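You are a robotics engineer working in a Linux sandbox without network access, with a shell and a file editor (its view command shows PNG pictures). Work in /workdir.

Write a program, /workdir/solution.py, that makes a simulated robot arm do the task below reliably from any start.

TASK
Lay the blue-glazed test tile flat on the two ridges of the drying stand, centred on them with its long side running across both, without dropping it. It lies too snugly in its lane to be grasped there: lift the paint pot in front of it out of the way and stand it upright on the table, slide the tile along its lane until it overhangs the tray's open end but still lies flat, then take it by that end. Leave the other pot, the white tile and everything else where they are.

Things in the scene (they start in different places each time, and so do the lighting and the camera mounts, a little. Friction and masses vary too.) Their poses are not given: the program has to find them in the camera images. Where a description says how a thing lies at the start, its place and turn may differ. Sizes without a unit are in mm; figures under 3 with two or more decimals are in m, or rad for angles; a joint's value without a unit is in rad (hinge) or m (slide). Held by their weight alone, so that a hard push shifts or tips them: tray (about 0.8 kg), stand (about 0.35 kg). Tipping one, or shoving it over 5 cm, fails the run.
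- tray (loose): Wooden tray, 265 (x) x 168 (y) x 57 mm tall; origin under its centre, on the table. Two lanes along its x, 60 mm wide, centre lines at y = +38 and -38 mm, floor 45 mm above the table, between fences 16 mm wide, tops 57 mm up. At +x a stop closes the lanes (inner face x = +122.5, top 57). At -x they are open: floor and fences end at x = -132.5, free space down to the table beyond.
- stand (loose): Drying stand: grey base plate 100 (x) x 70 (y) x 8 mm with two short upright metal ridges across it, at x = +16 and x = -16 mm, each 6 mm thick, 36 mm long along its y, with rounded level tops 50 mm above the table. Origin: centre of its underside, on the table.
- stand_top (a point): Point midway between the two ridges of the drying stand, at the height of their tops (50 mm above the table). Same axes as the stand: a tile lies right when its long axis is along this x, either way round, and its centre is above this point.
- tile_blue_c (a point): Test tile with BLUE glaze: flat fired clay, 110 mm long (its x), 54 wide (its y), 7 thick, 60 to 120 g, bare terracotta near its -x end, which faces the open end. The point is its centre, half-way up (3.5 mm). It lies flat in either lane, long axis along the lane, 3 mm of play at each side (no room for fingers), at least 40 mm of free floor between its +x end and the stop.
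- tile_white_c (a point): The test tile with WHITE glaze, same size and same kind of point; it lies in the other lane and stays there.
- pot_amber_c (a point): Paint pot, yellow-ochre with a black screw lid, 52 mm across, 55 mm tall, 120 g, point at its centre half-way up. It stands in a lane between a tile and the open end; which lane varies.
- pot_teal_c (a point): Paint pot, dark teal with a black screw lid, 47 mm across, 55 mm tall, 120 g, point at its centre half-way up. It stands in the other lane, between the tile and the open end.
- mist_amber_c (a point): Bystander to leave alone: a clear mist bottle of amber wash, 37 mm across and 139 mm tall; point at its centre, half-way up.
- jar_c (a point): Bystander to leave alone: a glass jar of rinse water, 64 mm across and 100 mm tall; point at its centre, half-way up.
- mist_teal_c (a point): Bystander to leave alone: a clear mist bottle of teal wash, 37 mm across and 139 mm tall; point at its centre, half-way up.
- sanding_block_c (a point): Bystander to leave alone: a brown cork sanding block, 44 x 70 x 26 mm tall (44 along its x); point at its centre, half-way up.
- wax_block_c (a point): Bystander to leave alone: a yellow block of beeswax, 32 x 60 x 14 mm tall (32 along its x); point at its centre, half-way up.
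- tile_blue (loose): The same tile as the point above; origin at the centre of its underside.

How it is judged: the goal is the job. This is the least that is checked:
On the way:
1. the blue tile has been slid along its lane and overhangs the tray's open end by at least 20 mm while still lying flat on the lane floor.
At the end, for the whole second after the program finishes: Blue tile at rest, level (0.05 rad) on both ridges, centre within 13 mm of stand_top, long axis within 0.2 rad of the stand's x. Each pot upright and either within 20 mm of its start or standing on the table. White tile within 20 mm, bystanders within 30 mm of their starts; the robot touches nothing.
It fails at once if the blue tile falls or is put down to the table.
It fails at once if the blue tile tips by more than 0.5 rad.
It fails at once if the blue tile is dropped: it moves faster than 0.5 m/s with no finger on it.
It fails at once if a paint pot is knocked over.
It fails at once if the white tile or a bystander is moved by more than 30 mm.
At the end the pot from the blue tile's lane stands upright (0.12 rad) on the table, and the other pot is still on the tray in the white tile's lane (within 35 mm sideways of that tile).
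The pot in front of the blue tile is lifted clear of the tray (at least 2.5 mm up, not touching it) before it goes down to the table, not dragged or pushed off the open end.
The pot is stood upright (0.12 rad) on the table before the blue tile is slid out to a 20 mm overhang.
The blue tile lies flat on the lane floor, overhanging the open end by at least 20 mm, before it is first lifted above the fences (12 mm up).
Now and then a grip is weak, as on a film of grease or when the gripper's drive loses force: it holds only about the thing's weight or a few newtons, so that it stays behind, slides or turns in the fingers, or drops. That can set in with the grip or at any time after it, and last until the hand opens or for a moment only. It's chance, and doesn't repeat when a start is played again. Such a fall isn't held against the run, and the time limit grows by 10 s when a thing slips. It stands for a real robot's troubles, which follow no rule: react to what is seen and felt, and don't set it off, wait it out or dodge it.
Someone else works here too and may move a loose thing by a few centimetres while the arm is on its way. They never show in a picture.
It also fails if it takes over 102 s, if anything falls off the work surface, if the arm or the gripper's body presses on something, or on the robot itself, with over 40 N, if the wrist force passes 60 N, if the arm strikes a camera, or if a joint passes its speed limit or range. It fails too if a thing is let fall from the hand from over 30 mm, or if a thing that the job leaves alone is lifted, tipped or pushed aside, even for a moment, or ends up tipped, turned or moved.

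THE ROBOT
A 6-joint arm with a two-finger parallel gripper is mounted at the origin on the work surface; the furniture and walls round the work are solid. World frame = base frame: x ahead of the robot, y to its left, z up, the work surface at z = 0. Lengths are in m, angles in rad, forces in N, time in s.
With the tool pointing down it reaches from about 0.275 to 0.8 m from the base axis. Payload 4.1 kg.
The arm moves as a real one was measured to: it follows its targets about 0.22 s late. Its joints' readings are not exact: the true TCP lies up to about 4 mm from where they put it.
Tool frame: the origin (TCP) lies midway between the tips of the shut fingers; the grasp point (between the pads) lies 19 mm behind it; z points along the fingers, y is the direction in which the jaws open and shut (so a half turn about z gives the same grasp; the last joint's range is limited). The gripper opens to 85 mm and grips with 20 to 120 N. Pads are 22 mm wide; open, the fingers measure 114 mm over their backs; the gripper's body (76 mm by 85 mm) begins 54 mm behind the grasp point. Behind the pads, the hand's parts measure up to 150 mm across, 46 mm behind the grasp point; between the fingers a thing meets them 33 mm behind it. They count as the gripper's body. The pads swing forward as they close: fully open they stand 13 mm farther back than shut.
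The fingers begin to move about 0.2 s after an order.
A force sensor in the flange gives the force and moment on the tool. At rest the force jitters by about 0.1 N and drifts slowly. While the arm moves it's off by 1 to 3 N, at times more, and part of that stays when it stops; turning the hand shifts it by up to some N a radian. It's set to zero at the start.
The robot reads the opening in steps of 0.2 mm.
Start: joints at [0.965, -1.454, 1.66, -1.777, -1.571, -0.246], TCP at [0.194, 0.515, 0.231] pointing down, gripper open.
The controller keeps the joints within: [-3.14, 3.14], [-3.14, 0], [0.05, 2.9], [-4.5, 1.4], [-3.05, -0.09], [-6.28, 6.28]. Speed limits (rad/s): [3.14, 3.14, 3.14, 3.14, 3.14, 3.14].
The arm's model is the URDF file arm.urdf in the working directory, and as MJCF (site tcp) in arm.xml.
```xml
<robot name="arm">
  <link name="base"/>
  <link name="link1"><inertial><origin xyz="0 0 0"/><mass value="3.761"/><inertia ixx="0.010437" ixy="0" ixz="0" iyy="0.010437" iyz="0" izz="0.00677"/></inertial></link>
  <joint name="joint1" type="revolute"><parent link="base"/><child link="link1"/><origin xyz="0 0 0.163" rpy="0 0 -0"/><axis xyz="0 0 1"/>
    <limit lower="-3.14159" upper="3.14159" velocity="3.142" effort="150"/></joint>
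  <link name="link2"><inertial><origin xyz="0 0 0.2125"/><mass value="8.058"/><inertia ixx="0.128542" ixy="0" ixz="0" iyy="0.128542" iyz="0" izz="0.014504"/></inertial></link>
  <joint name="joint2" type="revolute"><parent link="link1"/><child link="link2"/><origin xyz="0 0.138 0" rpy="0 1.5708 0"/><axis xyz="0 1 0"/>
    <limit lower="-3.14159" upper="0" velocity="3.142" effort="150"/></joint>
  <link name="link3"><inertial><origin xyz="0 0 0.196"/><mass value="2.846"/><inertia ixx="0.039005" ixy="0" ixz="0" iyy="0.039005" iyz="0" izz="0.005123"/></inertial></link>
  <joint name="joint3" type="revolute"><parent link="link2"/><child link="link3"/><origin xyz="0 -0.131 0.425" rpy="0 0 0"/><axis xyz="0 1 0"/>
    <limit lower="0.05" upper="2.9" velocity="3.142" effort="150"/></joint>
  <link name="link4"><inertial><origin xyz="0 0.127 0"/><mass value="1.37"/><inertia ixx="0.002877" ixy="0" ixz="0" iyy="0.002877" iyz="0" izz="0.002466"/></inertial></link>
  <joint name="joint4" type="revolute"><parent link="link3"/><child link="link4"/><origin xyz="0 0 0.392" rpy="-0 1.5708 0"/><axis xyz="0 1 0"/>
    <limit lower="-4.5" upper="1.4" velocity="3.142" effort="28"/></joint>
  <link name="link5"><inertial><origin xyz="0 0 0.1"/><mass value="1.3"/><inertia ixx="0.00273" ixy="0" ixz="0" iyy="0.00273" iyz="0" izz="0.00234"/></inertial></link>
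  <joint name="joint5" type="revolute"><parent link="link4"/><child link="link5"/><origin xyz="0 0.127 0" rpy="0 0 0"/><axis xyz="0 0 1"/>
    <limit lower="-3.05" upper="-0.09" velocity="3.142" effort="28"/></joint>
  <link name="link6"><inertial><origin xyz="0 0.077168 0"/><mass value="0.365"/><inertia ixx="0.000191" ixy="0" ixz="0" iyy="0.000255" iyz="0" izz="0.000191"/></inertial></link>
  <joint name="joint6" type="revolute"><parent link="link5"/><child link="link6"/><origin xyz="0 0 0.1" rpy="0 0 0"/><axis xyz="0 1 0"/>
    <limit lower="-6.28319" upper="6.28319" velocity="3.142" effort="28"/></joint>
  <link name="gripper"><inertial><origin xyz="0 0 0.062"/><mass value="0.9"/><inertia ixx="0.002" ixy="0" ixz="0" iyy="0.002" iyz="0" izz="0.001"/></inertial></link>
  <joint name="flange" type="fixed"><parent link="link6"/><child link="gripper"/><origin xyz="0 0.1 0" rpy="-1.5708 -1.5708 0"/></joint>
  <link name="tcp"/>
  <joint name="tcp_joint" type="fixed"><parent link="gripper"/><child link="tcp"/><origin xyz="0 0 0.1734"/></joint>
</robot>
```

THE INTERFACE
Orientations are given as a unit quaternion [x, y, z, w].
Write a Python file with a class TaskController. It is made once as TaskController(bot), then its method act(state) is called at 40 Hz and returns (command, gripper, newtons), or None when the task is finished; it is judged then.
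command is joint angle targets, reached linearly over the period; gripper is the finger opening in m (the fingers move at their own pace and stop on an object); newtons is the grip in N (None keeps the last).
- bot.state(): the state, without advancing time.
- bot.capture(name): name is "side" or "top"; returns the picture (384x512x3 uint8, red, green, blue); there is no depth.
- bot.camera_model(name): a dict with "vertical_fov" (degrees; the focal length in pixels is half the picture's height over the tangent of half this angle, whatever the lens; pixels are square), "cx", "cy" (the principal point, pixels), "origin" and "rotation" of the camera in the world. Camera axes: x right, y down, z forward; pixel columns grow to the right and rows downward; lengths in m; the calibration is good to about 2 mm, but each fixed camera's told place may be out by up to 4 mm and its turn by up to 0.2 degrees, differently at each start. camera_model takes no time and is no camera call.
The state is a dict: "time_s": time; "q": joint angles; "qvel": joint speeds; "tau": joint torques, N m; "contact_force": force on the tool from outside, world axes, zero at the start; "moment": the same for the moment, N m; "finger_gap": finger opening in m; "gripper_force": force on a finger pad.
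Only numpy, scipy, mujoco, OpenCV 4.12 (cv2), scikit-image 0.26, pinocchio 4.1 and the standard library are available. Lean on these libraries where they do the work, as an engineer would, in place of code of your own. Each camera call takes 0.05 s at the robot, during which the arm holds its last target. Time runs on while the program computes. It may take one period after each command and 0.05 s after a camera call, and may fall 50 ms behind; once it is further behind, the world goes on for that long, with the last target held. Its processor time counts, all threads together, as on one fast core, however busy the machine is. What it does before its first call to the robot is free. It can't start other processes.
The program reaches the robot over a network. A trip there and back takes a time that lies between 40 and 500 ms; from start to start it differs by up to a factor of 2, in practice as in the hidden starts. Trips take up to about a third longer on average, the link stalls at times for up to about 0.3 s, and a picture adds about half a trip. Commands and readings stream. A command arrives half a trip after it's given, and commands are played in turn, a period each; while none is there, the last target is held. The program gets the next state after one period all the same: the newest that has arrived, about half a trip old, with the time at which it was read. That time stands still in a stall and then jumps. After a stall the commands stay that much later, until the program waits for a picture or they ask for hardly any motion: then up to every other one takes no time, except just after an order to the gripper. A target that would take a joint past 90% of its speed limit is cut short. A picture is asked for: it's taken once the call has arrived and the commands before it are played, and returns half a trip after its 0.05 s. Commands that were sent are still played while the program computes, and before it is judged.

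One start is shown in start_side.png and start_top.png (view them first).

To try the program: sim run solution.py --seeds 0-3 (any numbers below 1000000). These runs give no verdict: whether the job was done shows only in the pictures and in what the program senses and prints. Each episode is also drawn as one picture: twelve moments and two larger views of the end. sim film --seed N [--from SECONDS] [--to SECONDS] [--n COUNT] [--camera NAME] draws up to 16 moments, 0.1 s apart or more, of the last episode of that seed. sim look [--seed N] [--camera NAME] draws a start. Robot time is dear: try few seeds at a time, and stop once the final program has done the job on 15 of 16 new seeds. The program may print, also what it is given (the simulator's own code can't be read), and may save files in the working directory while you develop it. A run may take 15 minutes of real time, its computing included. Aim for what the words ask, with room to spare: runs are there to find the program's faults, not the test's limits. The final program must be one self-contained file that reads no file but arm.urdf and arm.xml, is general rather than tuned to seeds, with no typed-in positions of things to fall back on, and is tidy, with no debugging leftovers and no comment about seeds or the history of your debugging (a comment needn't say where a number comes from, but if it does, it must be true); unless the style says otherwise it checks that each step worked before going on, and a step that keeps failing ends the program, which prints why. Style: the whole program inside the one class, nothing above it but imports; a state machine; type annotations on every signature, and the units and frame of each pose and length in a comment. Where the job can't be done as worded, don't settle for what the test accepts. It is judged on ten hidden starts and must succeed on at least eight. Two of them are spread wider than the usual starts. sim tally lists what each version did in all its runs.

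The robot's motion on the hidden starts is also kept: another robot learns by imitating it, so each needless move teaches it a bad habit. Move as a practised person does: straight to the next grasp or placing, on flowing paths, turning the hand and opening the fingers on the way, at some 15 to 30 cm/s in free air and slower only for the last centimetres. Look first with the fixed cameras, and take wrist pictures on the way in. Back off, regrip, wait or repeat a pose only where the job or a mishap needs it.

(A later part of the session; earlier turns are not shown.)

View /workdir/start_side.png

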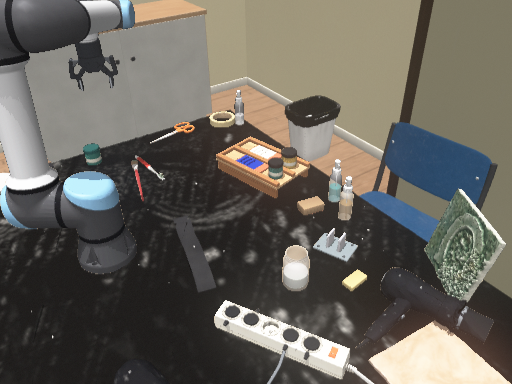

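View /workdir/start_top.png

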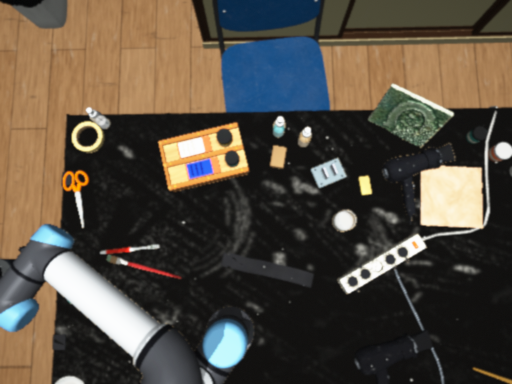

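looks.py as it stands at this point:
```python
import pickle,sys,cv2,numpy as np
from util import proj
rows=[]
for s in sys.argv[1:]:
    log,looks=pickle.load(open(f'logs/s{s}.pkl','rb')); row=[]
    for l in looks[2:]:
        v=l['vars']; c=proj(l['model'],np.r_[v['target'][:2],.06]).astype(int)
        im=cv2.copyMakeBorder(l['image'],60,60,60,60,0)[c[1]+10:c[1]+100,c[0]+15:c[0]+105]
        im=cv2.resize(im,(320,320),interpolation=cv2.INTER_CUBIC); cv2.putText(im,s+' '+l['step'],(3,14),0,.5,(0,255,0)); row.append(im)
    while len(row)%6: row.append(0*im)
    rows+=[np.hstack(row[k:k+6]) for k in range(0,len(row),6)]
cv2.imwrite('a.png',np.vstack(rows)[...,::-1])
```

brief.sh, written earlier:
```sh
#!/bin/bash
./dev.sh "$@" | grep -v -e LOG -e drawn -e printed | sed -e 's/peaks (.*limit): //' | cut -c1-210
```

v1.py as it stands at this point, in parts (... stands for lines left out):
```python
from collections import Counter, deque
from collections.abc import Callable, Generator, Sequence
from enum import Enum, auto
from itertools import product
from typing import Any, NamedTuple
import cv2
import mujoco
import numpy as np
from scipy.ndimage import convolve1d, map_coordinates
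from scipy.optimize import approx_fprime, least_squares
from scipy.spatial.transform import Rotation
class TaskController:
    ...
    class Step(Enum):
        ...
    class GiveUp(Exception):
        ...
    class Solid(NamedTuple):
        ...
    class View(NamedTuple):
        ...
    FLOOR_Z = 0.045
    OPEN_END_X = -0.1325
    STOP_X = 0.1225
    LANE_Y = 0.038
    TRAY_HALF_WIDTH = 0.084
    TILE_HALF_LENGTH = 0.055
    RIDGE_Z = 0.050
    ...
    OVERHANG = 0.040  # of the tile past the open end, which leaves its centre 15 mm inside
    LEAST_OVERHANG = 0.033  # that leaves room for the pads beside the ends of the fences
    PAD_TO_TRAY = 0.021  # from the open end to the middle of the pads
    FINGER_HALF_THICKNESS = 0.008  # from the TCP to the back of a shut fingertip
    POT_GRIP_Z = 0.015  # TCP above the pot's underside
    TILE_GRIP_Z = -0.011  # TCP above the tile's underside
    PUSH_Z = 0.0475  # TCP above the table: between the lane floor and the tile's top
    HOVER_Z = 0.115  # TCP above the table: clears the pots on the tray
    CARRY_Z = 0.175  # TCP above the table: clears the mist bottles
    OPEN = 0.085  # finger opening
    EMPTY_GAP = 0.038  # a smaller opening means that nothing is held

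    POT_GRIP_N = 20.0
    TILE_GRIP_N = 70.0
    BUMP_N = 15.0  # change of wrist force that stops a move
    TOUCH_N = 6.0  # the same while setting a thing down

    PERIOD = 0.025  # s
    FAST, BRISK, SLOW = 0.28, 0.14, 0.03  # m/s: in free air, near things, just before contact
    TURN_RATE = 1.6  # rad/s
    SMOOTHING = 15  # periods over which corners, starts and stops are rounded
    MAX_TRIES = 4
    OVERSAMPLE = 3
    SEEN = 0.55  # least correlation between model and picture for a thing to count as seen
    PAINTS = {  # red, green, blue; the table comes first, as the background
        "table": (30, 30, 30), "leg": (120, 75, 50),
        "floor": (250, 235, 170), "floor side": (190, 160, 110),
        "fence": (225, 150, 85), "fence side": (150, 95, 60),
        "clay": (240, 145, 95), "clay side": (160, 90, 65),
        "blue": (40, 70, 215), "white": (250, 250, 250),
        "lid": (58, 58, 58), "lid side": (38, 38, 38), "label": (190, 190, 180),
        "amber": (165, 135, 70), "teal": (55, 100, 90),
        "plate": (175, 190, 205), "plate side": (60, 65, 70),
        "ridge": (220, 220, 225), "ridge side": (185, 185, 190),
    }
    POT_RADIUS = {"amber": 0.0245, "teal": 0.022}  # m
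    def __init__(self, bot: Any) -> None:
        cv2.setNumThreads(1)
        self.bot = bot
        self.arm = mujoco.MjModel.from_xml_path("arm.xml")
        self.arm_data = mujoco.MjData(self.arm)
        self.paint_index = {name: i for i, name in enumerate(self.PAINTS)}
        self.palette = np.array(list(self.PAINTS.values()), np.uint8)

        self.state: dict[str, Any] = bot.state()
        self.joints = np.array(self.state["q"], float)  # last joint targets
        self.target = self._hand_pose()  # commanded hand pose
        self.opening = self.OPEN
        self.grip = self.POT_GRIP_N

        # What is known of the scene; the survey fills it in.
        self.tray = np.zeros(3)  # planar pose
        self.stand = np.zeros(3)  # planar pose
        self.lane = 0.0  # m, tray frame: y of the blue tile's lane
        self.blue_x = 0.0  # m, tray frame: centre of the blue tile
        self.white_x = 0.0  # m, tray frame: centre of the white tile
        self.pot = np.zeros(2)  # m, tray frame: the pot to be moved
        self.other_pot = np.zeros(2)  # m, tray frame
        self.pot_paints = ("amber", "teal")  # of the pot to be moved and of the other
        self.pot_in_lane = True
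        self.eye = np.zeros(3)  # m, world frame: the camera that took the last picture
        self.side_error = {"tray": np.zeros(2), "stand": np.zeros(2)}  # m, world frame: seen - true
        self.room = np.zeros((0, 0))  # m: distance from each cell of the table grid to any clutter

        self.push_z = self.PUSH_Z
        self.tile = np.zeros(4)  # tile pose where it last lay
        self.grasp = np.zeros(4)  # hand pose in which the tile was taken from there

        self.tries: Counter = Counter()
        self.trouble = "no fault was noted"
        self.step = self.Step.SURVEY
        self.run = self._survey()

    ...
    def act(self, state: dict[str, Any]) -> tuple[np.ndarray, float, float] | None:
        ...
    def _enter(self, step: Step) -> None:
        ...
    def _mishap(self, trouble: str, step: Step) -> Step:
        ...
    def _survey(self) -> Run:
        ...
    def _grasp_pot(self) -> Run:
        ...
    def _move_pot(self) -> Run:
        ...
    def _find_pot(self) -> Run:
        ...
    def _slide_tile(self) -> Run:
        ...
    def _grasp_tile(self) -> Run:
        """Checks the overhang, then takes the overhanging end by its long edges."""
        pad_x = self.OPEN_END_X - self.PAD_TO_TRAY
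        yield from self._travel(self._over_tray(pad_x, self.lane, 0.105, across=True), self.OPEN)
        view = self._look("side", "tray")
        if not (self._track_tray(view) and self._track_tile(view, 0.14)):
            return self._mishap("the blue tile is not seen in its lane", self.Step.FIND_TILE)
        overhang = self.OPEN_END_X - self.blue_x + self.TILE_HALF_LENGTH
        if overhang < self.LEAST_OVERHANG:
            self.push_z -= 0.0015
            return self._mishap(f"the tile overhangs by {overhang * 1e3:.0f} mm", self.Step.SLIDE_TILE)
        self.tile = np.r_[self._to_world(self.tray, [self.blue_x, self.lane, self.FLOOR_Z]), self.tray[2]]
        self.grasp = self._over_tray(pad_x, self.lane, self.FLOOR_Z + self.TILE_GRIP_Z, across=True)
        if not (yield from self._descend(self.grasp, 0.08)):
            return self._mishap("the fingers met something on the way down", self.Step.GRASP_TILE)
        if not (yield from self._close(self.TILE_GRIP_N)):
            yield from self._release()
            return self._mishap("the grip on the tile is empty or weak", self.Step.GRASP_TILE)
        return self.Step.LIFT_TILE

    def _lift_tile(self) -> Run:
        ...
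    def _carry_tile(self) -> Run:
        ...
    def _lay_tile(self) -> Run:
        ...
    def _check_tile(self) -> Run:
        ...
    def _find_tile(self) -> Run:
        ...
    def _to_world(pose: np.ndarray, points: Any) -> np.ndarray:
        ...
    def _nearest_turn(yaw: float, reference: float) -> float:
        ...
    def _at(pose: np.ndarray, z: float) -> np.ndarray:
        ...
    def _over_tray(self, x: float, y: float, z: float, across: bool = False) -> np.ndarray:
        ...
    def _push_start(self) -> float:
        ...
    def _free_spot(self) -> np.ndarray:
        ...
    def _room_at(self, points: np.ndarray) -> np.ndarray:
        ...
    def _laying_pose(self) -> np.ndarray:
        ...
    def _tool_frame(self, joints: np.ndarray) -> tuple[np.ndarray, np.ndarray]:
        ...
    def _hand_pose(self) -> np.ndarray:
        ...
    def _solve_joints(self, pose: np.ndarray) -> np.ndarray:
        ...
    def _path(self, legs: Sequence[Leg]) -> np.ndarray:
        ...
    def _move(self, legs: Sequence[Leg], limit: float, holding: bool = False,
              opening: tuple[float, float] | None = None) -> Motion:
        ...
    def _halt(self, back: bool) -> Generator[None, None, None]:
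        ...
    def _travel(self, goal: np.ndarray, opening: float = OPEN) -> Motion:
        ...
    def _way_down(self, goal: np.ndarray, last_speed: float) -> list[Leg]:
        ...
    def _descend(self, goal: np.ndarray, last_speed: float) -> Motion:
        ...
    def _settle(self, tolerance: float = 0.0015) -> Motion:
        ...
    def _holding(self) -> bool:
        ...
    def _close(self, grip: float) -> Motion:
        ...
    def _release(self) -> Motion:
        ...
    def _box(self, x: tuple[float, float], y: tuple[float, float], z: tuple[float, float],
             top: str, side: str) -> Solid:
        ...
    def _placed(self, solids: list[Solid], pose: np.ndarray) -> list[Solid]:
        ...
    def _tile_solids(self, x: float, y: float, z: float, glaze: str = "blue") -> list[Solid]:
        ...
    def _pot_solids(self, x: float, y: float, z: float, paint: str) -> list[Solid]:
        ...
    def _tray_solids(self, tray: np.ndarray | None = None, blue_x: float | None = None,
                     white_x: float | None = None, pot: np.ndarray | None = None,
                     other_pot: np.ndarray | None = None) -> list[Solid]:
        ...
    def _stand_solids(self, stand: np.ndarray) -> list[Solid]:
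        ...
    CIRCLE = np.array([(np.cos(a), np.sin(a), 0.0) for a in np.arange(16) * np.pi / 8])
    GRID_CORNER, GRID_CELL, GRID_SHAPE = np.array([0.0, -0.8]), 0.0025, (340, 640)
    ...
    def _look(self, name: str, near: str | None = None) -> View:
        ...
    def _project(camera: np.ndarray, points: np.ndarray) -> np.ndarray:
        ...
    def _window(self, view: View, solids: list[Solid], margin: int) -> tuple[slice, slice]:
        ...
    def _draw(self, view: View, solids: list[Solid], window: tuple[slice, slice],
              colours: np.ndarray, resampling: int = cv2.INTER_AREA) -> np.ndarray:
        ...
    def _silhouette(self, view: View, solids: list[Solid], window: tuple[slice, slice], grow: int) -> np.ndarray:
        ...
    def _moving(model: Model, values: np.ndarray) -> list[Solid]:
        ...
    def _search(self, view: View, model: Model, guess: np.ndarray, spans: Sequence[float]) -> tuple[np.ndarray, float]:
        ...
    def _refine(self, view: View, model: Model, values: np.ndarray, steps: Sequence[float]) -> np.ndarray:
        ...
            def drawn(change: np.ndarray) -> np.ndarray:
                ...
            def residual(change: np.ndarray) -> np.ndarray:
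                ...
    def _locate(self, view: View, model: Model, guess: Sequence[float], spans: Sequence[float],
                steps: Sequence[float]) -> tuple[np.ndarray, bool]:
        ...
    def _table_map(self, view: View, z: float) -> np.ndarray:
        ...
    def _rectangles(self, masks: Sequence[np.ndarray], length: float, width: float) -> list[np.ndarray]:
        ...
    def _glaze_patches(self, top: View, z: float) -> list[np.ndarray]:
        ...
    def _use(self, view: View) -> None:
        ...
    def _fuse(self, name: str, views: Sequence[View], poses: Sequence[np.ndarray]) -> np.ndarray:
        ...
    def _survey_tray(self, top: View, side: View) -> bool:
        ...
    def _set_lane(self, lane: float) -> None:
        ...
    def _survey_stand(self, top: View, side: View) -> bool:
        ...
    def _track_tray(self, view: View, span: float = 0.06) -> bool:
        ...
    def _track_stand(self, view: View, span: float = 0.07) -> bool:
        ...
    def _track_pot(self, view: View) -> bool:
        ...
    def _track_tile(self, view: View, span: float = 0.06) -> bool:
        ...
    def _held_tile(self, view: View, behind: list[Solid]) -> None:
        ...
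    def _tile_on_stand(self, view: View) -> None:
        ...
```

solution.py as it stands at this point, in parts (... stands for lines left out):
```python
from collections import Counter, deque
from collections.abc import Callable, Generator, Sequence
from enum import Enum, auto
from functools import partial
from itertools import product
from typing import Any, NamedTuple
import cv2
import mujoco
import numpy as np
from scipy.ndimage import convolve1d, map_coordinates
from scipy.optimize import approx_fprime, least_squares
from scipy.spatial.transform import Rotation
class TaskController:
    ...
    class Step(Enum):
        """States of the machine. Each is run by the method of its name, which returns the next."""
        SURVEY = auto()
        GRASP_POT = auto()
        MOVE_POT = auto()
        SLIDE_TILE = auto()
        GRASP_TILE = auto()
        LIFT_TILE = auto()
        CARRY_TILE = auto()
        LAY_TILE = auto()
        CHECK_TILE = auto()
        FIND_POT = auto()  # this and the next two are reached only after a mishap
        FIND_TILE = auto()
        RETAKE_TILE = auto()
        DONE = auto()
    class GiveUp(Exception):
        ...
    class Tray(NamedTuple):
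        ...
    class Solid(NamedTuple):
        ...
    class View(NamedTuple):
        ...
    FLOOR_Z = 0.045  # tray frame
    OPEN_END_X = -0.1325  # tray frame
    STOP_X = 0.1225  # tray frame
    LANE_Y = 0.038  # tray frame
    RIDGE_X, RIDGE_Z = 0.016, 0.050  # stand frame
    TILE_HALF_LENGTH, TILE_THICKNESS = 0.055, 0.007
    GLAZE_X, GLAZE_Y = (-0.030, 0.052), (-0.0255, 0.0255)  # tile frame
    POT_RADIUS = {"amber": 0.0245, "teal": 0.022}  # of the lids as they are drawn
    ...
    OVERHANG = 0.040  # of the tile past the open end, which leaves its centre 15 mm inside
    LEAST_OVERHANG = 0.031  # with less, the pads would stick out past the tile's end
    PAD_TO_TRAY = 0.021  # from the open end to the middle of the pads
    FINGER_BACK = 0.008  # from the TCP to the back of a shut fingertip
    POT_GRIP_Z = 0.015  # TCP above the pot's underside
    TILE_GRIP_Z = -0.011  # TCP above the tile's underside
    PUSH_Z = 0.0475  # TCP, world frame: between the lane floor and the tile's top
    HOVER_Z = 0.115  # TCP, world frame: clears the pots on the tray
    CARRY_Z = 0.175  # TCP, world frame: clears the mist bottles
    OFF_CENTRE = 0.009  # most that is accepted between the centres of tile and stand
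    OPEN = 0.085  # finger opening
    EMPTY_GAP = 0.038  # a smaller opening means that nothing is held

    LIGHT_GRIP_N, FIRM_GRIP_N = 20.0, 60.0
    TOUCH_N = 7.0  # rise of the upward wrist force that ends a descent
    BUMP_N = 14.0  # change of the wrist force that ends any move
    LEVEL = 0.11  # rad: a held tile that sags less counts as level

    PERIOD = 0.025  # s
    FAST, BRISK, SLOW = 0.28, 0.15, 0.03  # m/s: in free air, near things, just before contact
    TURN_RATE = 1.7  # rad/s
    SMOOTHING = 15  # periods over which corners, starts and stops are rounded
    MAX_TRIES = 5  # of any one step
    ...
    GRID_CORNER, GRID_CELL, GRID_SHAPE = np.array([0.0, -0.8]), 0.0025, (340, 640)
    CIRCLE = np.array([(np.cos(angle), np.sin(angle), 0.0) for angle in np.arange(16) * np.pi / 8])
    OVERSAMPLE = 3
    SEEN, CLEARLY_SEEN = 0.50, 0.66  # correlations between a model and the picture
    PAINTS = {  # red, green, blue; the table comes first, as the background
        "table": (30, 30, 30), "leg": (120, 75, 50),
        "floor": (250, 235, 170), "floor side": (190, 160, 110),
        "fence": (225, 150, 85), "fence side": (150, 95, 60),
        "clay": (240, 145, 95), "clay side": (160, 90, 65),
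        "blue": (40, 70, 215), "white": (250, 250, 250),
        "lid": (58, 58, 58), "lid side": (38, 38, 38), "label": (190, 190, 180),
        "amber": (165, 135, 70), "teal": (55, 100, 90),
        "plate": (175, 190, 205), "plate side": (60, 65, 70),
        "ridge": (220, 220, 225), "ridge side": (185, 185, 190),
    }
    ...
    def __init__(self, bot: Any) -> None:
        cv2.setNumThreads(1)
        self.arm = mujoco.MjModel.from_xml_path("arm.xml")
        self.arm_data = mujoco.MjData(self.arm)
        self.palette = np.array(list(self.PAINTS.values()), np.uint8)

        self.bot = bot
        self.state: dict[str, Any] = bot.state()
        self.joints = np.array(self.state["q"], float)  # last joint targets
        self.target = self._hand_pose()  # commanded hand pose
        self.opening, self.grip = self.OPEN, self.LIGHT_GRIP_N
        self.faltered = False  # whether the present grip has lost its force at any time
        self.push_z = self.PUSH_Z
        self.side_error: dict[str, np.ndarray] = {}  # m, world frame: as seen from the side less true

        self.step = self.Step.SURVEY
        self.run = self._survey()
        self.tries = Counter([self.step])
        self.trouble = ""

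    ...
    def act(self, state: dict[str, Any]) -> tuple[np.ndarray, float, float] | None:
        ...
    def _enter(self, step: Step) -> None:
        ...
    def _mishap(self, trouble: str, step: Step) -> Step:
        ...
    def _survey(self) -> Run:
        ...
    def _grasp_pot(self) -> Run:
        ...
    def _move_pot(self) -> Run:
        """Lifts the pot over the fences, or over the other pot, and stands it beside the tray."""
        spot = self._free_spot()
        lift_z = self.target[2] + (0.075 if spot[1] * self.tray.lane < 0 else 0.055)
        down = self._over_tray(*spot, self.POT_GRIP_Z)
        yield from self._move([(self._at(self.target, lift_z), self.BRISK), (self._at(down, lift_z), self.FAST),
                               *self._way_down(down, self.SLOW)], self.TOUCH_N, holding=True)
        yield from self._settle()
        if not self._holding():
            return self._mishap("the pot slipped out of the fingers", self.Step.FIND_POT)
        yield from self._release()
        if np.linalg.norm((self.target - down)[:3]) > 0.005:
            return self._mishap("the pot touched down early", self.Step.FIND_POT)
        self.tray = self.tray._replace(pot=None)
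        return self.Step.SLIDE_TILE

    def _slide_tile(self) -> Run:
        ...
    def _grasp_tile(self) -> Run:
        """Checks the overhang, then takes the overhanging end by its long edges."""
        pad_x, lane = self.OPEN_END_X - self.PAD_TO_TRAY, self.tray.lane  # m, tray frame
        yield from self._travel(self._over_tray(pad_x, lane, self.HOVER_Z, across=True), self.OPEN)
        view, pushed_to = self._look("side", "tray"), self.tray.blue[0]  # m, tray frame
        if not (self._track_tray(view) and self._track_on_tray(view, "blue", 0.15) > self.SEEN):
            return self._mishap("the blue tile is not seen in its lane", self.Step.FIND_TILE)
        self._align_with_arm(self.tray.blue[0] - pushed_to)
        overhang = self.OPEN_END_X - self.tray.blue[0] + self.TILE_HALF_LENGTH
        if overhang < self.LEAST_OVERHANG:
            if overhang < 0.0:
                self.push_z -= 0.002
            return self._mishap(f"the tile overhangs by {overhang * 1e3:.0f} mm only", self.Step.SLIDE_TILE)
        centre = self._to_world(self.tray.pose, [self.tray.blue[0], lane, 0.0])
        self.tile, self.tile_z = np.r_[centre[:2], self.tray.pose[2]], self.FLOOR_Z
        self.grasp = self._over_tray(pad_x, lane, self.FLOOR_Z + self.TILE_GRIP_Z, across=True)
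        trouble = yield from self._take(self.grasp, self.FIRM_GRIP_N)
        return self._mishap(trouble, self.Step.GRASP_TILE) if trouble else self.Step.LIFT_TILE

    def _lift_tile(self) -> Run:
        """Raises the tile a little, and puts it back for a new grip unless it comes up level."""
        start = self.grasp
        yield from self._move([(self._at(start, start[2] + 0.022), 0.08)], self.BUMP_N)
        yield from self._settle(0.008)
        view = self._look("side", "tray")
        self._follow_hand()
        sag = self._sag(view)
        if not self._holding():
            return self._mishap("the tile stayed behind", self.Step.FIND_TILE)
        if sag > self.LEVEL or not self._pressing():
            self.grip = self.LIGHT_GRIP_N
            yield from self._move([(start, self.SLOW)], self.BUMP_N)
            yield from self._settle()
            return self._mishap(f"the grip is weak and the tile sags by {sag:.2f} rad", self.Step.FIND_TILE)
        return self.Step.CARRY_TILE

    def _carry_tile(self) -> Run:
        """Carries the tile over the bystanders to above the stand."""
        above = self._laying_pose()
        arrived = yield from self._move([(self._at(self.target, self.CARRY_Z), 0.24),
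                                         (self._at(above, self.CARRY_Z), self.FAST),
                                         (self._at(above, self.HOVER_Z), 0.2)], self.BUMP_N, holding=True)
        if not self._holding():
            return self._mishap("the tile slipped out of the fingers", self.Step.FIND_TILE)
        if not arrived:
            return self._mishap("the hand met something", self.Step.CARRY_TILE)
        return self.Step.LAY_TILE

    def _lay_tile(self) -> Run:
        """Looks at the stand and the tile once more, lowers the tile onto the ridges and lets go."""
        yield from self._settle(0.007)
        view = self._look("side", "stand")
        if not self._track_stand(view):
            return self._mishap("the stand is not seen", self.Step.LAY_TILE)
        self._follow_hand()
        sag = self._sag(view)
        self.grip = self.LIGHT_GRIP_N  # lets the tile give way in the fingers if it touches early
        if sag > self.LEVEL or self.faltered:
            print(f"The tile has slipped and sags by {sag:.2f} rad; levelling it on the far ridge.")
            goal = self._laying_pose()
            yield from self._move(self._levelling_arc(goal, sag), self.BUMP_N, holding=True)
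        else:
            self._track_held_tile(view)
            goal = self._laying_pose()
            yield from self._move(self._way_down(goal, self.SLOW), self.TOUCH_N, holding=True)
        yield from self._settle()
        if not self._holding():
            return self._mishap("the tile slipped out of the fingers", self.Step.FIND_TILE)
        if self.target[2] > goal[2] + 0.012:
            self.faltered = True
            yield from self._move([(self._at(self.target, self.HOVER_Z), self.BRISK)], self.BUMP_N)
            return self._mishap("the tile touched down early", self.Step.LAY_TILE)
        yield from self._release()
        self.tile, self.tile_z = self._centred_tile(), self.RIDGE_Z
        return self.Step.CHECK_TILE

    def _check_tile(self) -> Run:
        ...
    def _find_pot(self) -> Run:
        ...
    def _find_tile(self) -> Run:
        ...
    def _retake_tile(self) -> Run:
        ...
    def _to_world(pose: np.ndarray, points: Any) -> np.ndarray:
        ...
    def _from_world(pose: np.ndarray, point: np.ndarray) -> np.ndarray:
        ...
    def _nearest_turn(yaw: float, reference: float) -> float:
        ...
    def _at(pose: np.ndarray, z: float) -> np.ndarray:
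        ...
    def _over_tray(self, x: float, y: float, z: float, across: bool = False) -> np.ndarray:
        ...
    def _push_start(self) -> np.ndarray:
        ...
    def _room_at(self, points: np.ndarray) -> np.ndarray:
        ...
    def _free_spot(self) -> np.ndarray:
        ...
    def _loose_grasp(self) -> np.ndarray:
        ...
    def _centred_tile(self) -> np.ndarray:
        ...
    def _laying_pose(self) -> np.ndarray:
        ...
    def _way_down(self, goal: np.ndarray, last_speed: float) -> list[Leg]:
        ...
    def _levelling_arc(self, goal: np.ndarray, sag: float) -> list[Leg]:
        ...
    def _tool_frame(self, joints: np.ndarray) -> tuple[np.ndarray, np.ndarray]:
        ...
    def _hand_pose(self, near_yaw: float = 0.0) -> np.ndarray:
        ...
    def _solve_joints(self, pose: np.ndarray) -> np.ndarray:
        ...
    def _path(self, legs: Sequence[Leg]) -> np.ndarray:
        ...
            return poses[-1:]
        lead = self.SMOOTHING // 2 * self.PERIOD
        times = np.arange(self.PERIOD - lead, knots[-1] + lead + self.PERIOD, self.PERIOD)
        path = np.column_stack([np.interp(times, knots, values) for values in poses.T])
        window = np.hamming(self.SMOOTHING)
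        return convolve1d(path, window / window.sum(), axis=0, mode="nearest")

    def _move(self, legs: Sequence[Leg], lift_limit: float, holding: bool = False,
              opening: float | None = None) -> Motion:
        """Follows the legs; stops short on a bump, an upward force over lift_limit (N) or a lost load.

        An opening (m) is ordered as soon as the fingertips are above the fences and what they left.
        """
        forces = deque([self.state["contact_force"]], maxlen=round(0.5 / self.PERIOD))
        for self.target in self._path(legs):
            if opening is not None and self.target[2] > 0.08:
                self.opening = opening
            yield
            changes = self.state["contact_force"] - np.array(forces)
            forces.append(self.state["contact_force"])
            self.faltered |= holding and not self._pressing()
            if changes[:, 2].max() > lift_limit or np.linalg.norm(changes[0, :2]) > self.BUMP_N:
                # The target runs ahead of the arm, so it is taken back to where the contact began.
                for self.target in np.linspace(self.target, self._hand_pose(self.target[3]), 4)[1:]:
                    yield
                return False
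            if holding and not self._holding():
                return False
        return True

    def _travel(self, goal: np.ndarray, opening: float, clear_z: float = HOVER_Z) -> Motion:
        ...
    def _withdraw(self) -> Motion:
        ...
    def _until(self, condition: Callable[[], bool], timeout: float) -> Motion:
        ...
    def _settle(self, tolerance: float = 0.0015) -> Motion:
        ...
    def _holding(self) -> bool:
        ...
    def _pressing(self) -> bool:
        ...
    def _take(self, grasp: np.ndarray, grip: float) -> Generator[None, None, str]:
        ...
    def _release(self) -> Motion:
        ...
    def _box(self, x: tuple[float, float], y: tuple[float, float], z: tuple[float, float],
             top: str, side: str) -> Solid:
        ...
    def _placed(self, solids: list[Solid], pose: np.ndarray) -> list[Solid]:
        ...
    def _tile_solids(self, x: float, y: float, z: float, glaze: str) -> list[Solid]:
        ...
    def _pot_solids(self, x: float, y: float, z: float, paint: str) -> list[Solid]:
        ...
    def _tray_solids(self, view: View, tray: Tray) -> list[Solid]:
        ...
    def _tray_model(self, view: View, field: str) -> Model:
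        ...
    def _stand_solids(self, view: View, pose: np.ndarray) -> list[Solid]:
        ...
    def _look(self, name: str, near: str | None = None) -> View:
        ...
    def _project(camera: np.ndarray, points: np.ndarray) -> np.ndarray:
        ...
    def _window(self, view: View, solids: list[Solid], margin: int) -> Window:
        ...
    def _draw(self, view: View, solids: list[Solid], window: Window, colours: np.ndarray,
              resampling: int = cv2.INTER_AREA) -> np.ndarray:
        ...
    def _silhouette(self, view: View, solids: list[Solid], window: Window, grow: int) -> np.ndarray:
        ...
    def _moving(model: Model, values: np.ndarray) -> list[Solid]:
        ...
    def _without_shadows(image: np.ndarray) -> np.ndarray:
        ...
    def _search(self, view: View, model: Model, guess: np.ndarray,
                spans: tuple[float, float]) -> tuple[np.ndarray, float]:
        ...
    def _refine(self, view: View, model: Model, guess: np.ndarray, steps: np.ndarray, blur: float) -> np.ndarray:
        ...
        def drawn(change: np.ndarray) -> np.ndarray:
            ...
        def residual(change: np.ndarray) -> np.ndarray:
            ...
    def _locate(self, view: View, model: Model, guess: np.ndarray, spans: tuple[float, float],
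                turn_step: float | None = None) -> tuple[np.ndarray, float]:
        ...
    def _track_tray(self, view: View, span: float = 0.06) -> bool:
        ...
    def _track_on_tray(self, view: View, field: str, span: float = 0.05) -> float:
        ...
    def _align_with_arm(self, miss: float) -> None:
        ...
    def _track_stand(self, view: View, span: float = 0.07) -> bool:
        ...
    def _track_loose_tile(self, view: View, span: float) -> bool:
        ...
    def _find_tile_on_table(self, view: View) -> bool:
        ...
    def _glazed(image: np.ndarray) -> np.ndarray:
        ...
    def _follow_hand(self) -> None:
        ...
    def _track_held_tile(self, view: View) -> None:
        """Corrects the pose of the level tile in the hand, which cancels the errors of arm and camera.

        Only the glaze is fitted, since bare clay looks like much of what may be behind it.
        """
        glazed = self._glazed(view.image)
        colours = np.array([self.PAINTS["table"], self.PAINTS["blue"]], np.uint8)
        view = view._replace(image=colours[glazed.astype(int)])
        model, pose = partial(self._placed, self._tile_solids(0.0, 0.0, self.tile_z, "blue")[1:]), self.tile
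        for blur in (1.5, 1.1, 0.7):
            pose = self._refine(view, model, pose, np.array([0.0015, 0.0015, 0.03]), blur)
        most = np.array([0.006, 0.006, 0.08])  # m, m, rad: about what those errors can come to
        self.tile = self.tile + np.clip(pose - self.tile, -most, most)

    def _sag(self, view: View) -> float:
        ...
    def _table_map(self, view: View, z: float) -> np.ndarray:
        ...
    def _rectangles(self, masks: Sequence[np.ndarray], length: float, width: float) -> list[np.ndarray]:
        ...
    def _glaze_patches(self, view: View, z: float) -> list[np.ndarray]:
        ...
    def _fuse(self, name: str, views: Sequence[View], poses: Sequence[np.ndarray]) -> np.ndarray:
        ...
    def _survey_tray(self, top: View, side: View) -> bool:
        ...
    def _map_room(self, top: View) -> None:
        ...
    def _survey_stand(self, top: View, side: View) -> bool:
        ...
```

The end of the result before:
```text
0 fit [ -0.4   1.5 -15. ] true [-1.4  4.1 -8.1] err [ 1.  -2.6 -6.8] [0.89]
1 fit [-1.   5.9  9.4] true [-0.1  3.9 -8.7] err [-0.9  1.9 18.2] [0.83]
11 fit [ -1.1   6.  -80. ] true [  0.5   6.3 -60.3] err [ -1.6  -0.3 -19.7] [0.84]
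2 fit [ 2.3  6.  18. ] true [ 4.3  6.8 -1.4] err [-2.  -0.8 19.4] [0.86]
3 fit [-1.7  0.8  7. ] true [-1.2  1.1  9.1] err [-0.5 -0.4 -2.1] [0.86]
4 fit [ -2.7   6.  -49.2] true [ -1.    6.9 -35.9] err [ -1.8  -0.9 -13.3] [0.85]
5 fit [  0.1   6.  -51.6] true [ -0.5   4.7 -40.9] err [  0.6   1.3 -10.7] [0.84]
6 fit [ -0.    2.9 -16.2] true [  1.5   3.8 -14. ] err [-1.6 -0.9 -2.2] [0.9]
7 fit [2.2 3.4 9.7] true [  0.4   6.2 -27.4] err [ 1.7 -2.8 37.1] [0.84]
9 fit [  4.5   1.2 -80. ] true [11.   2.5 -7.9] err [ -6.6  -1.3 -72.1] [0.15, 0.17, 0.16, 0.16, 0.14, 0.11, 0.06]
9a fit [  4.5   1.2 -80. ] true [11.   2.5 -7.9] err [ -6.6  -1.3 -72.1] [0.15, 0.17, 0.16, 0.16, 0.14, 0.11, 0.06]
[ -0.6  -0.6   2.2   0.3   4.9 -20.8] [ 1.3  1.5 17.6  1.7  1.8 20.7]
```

```bash
cd /workdir; python - <<'E'
s=open('solution.py').read()
def rep(a,b,n=1):
    global s
    assert s.count(a)==n,(a,s.count(a))
    s=s.replace(a,b)
rep('''        most = np.array([0.006, 0.006, 0.08])  # m, m, rad: about what those errors can come to
        self.tile = self.tile + np.clip(pose - self.tile, -most, most)
''','''        most = np.array([0.009, 0.005, 0.08])  # m, m, rad, tile frame: what those errors can come to
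        along, across, turn = np.clip([*self._from_world(self.tile, pose), pose[2] - self.tile[2]], -most, most)
        self.tile = np.r_[self._to_world(self.tile, [along, across, 0.0])[:2], self.tile[2] + turn]
''')
rep("    LIGHT_GRIP_N, FIRM_GRIP_N = 20.0, 60.0\n","    POT_GRIP_N, TILE_GRIP_N = 20.0, 32.0  # light enough for a thing to give way if it touches early\n")
rep("            self.grip = self.LIGHT_GRIP_N\n","")
rep("        self.grip = self.LIGHT_GRIP_N  # lets the tile give way in the fingers if it touches early\n","")
s=s.replace("LIGHT_GRIP_N","POT_GRIP_N").replace("FIRM_GRIP_N","TILE_GRIP_N")
rep("start[2] + 0.022), 0.08)","start[2] + 0.027), 0.09)")
rep('''        spot = self._free_spot()
        lift_z = self.target[2] + (0.075 if spot[1] * self.tray.lane < 0 else 0.055)
        down = self._over_tray(*spot, self.POT_GRIP_Z)
        yield from self._move([(self._at(self.target, lift_z), self.BRISK), (self._at(down, lift_z), self.FAST),
                               *self._way_down(down, self.SLOW)], self.TOUCH_N, holding=True)
        yield from self._settle()
''','''        start, spot = self.target, self._free_spot()
        lift_z = start[2] + (0.075 if spot[1] * self.tray.lane < 0 else 0.055)
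        down = self._over_tray(*spot, self.POT_GRIP_Z)

        def over_lane() -> bool:
            return np.linalg.norm((self.target - start)[:2]) < 0.01

        yield from self._move([(self._at(start, lift_z), self.BRISK), (self._at(down, lift_z), self.FAST),
                               *self._way_down(down, self.SLOW)], self.TOUCH_N,
                              lambda: self._pressing() if over_lane() else self._holding())
        if over_lane() and self._holding():
            yield from self._move([(self._at(start, start[2] + 0.008), self.BRISK), (start, self.SLOW)],
                                  self.TOUCH_N, self._holding)
            yield from self._settle()
            return self._mishap("the grip on the pot gave way, so it was put back", self.Step.FIND_POT)
        yield from self._settle()
''')
rep("holding=True)","self._holding)",3)
rep('''lift_limit: float, holding: bool = False,
              opening: float | None = None) -> Motion:
        """Follows the legs; stops short on a bump, an upward force over lift_limit (N) or a lost load.

        An opening (m) is ordered as soon as the fingertips are above the fences and what they left.
''','''up_limit: float, keep_on: Callable[[], bool] | None = None,
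              opening: float | None = None) -> Motion:
        """Follows the legs; stops short on a bump, an upward force over up_limit (N), or if keep_on fails.

        An opening (m) is ordered as soon as the fingertips are above the fences and what they left.
''')
rep("> lift_limit","> up_limit")
rep("self.faltered |= holding and not self._pressing()","self.faltered |= not self._pressing()")
rep("if holding and not self._holding():\n                return False","if keep_on and not keep_on():\n                return False")
rep('''        if sag > self.LEVEL or self.faltered:
            print(f"The tile has slipped and sags by {sag:.2f} rad; levelling it on the far ridge.")
            goal = self._laying_pose()
            yield from self._move(self._levelling_arc(goal, sag), self.BUMP_N, self._holding)
        else:
            self._track_held_tile(view)
            goal = self._laying_pose()
''','''        if sag < self.LEVEL and not self.faltered:
            self._track_held_tile(view)
        goal = self._laying_pose()
        if sag > self.LEVEL or self.faltered:
            print(f"The tile has slipped and sags by {sag:.2f} rad; levelling it on the far ridge.")
            yield from self._move(self._levelling_arc(goal, sag), self.BUMP_N, self._holding)
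        else:
''')
open('solution.py','w').write(s)
E
cat > fD.py <<'E'
# pot grip loses force at first lift; tile weak from the grip until tick N of the carry, lift check bypassed
_B2=TaskController
class TaskController(_B2):
    def _pressing(s): return super()._pressing() or s.step.name=='LIFT_TILE'
    def _sag(s,v):
        r=super()._sag(v); return 0. if s.step.name=='LIFT_TILE' else r
    def _hook(s,r):
        q,g,n=r
        if s.step.name=='MOVE_POT' and s.tries[s.step]==1 and g==0: g=s._pg=getattr(s,'_pg',s.state['finger_gap']+.0007)
        if s.step.name=='LIFT_TILE' and s.tries[s.step]==1 and g==0: g=.05396
        if s.step.name=='CARRY_TILE' and s.tries[s.step]==1:
            s._k=getattr(s,'_k',0)+1
            if s._k<N: g=.05396
        return q,g,n
E
for a in "9 2" "3 12" "6 17"; do set -- $a; (echo "N=$2"; cat fD.py) > f.py; ./brief.sh $1 f.py | grep -v -e SURVEY  -e SLIDE | sed 's/tray.*stand/ /'; done; python looks.py 9 3 6
```

View /workdir/a.png

```text
seed 9: ran (29.42 s, 0.72 s of it while the program computed)
  {'wrist_N': 8.57, 'joint_speed': 0.48}
    5.0 GRASP_POT done:   [546.8, -233.1, 1914.4] [0.87, 0.72] gap 49.2 F 20
    6.2 s, MOVE_POT: the grip on the pot gave way, so it was put back.
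    6.2 MOVE_POT done:   [546.8, -233.1, 1914.4] [] gap 49.8 F 0
    7.5 FIND_POT done:   [546.8, -233.1, 1914.4] [0.86, 0.7] gap 85.0 F 0
    9.7 GRASP_POT done:   [546.8, -233.1, 1914.4] [0.87, 0.73] gap 49.2 F 20
    12.9 MOVE_POT done:   [546.8, -233.1, 1914.4] [] gap 55.2 F 0
    20.5 GRASP_TILE done:   [546.8, -233.1, 1914.4] [0.85, 0.88] gap 53.0 F 39
    21.5 LIFT_TILE done:   [546.8, -233.1, 1914.4] ['sag 0.20'] gap 53.9 F 1
    23.8 CARRY_TILE done:   [546.8, -233.1, 1914.4] [] gap 53.0 F 36
    The tile has slipped and sags by 0.30 rad; levelling it on the far ridge.
    27.0 LAY_TILE done:   [545.8, -233.2, 1910.4] [0.86, 'sag 0.30'] gap 56.7 F 0
    The tile lies on the stand, 7.2 mm and 0.008 rad off.
    28.1 CHECK_TILE done:   [545.8, -233.2, 1910.4] [0.87] gap 85.0 F 0
1 run
seed 3: ran (30.47 s, 0.64 s of it while the program computed)
  {'wrist_N': 8.97, 'joint_speed': 0.47}
    5.2 GRASP_POT done:   [552.5, -398.9, 1308.6] [0.78, 0.86] gap 49.2 F 20
    6.6 s, MOVE_POT: the grip on the pot gave way, so it was put back.
    6.6 MOVE_POT done:   [552.5, -398.9, 1308.6] [] gap 49.8 F 1
    8.1 FIND_POT done:   [552.5, -398.9, 1308.6] [0.81, 0.86] gap 85.0 F 0
    10.3 GRASP_POT done:   [552.5, -398.9, 1308.6] [0.81, 0.91] gap 49.2 F 21
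    13.1 MOVE_POT done:   [552.5, -398.9, 1308.6] [] gap 52.8 F 0
    20.9 GRASP_TILE done:   [552.5, -398.9, 1308.6] [0.73, 0.88] gap 53.0 F 37
    21.9 LIFT_TILE done:   [552.5, -398.9, 1308.6] ['sag 0.25'] gap 53.9 F 3
    24.6 CARRY_TILE done:   [552.5, -398.9, 1308.6] [] gap 53.0 F 36
    The tile has slipped and sags by 0.50 rad; levelling it on the far ridge.
    28.0 LAY_TILE done:   [551.9, -399.4, 1292.2] [0.75, 'sag 0.50'] gap 57.7 F 0
    The tile lies on the stand, 3.4 mm and 0.008 rad off.
    29.1 CHECK_TILE done:   [551.9, -399.4, 1292.2] [0.84] gap 85.0 F 0
1 run
seed 6: ran (34.54 s, 0.81 s of it while the program computed)
  {'wrist_N': 46.63, 'joint_speed': 0.62}
    4.6 GRASP_POT done:   [541.0, -326.3, 1434.4] [0.8, 0.91] gap 49.2 F 20
    5.8 s, MOVE_POT: the grip on the pot gave way, so it was put back.
    5.8 MOVE_POT done:   [541.0, -326.3, 1434.4] [] gap 49.8 F 0
    7.0 FIND_POT done:   [541.0, -326.3, 1434.4] [0.81, 0.92] gap 85.0 F 0
    9.2 GRASP_POT done:   [541.0, -326.3, 1434.4] [0.81, 0.93] gap 49.2 F 20
    12.4 MOVE_POT done:   [541.0, -326.3, 1434.4] [] gap 52.8 F 0
    20.3 GRASP_TILE done:   [541.0, -326.3, 1434.4] [0.77, 0.94] gap 53.0 F 37
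    21.3 LIFT_TILE done:   [541.0, -326.3, 1434.4] ['sag 0.10'] gap 53.9 F 1
    24.1 CARRY_TILE done:   [541.0, -326.3, 1434.4] [] gap 53.0 F 36
    The tile has slipped and sags by 1.57 rad; levelling it on the far ridge.
    27.3 s, LAY_TILE: the tile touched down early.
    27.3 LAY_TILE done:   [541.1, -326.2, 1432.8] [0.78, 'sag 1.57'] gap 53.0 F 38
    The tile has slipped and sags by 1.57 rad; levelling it on the far ridge.
    31.6 LAY_TILE done:   [545.9, -293.5, 1426.4] [0.74, 0.41, 0.43, 0.55, 0.64, 0.56, 0.48, 'sag 1.57'] gap 61.3 F 0
    32.6 s, CHECK_TILE: the tile is not seen on the stand.
    32.6 CHECK_TILE done:   [545.9, -293.5, 1426.4] [0.37, 0.32, 0.33, 0.36, 0.38, 0.39, 0.4] gap 85.0 F 0
    Gave up in FIND_TILE: the tile is not seen lying flat, glaze up, in its lane, on the stand or on the table.
1 run
```

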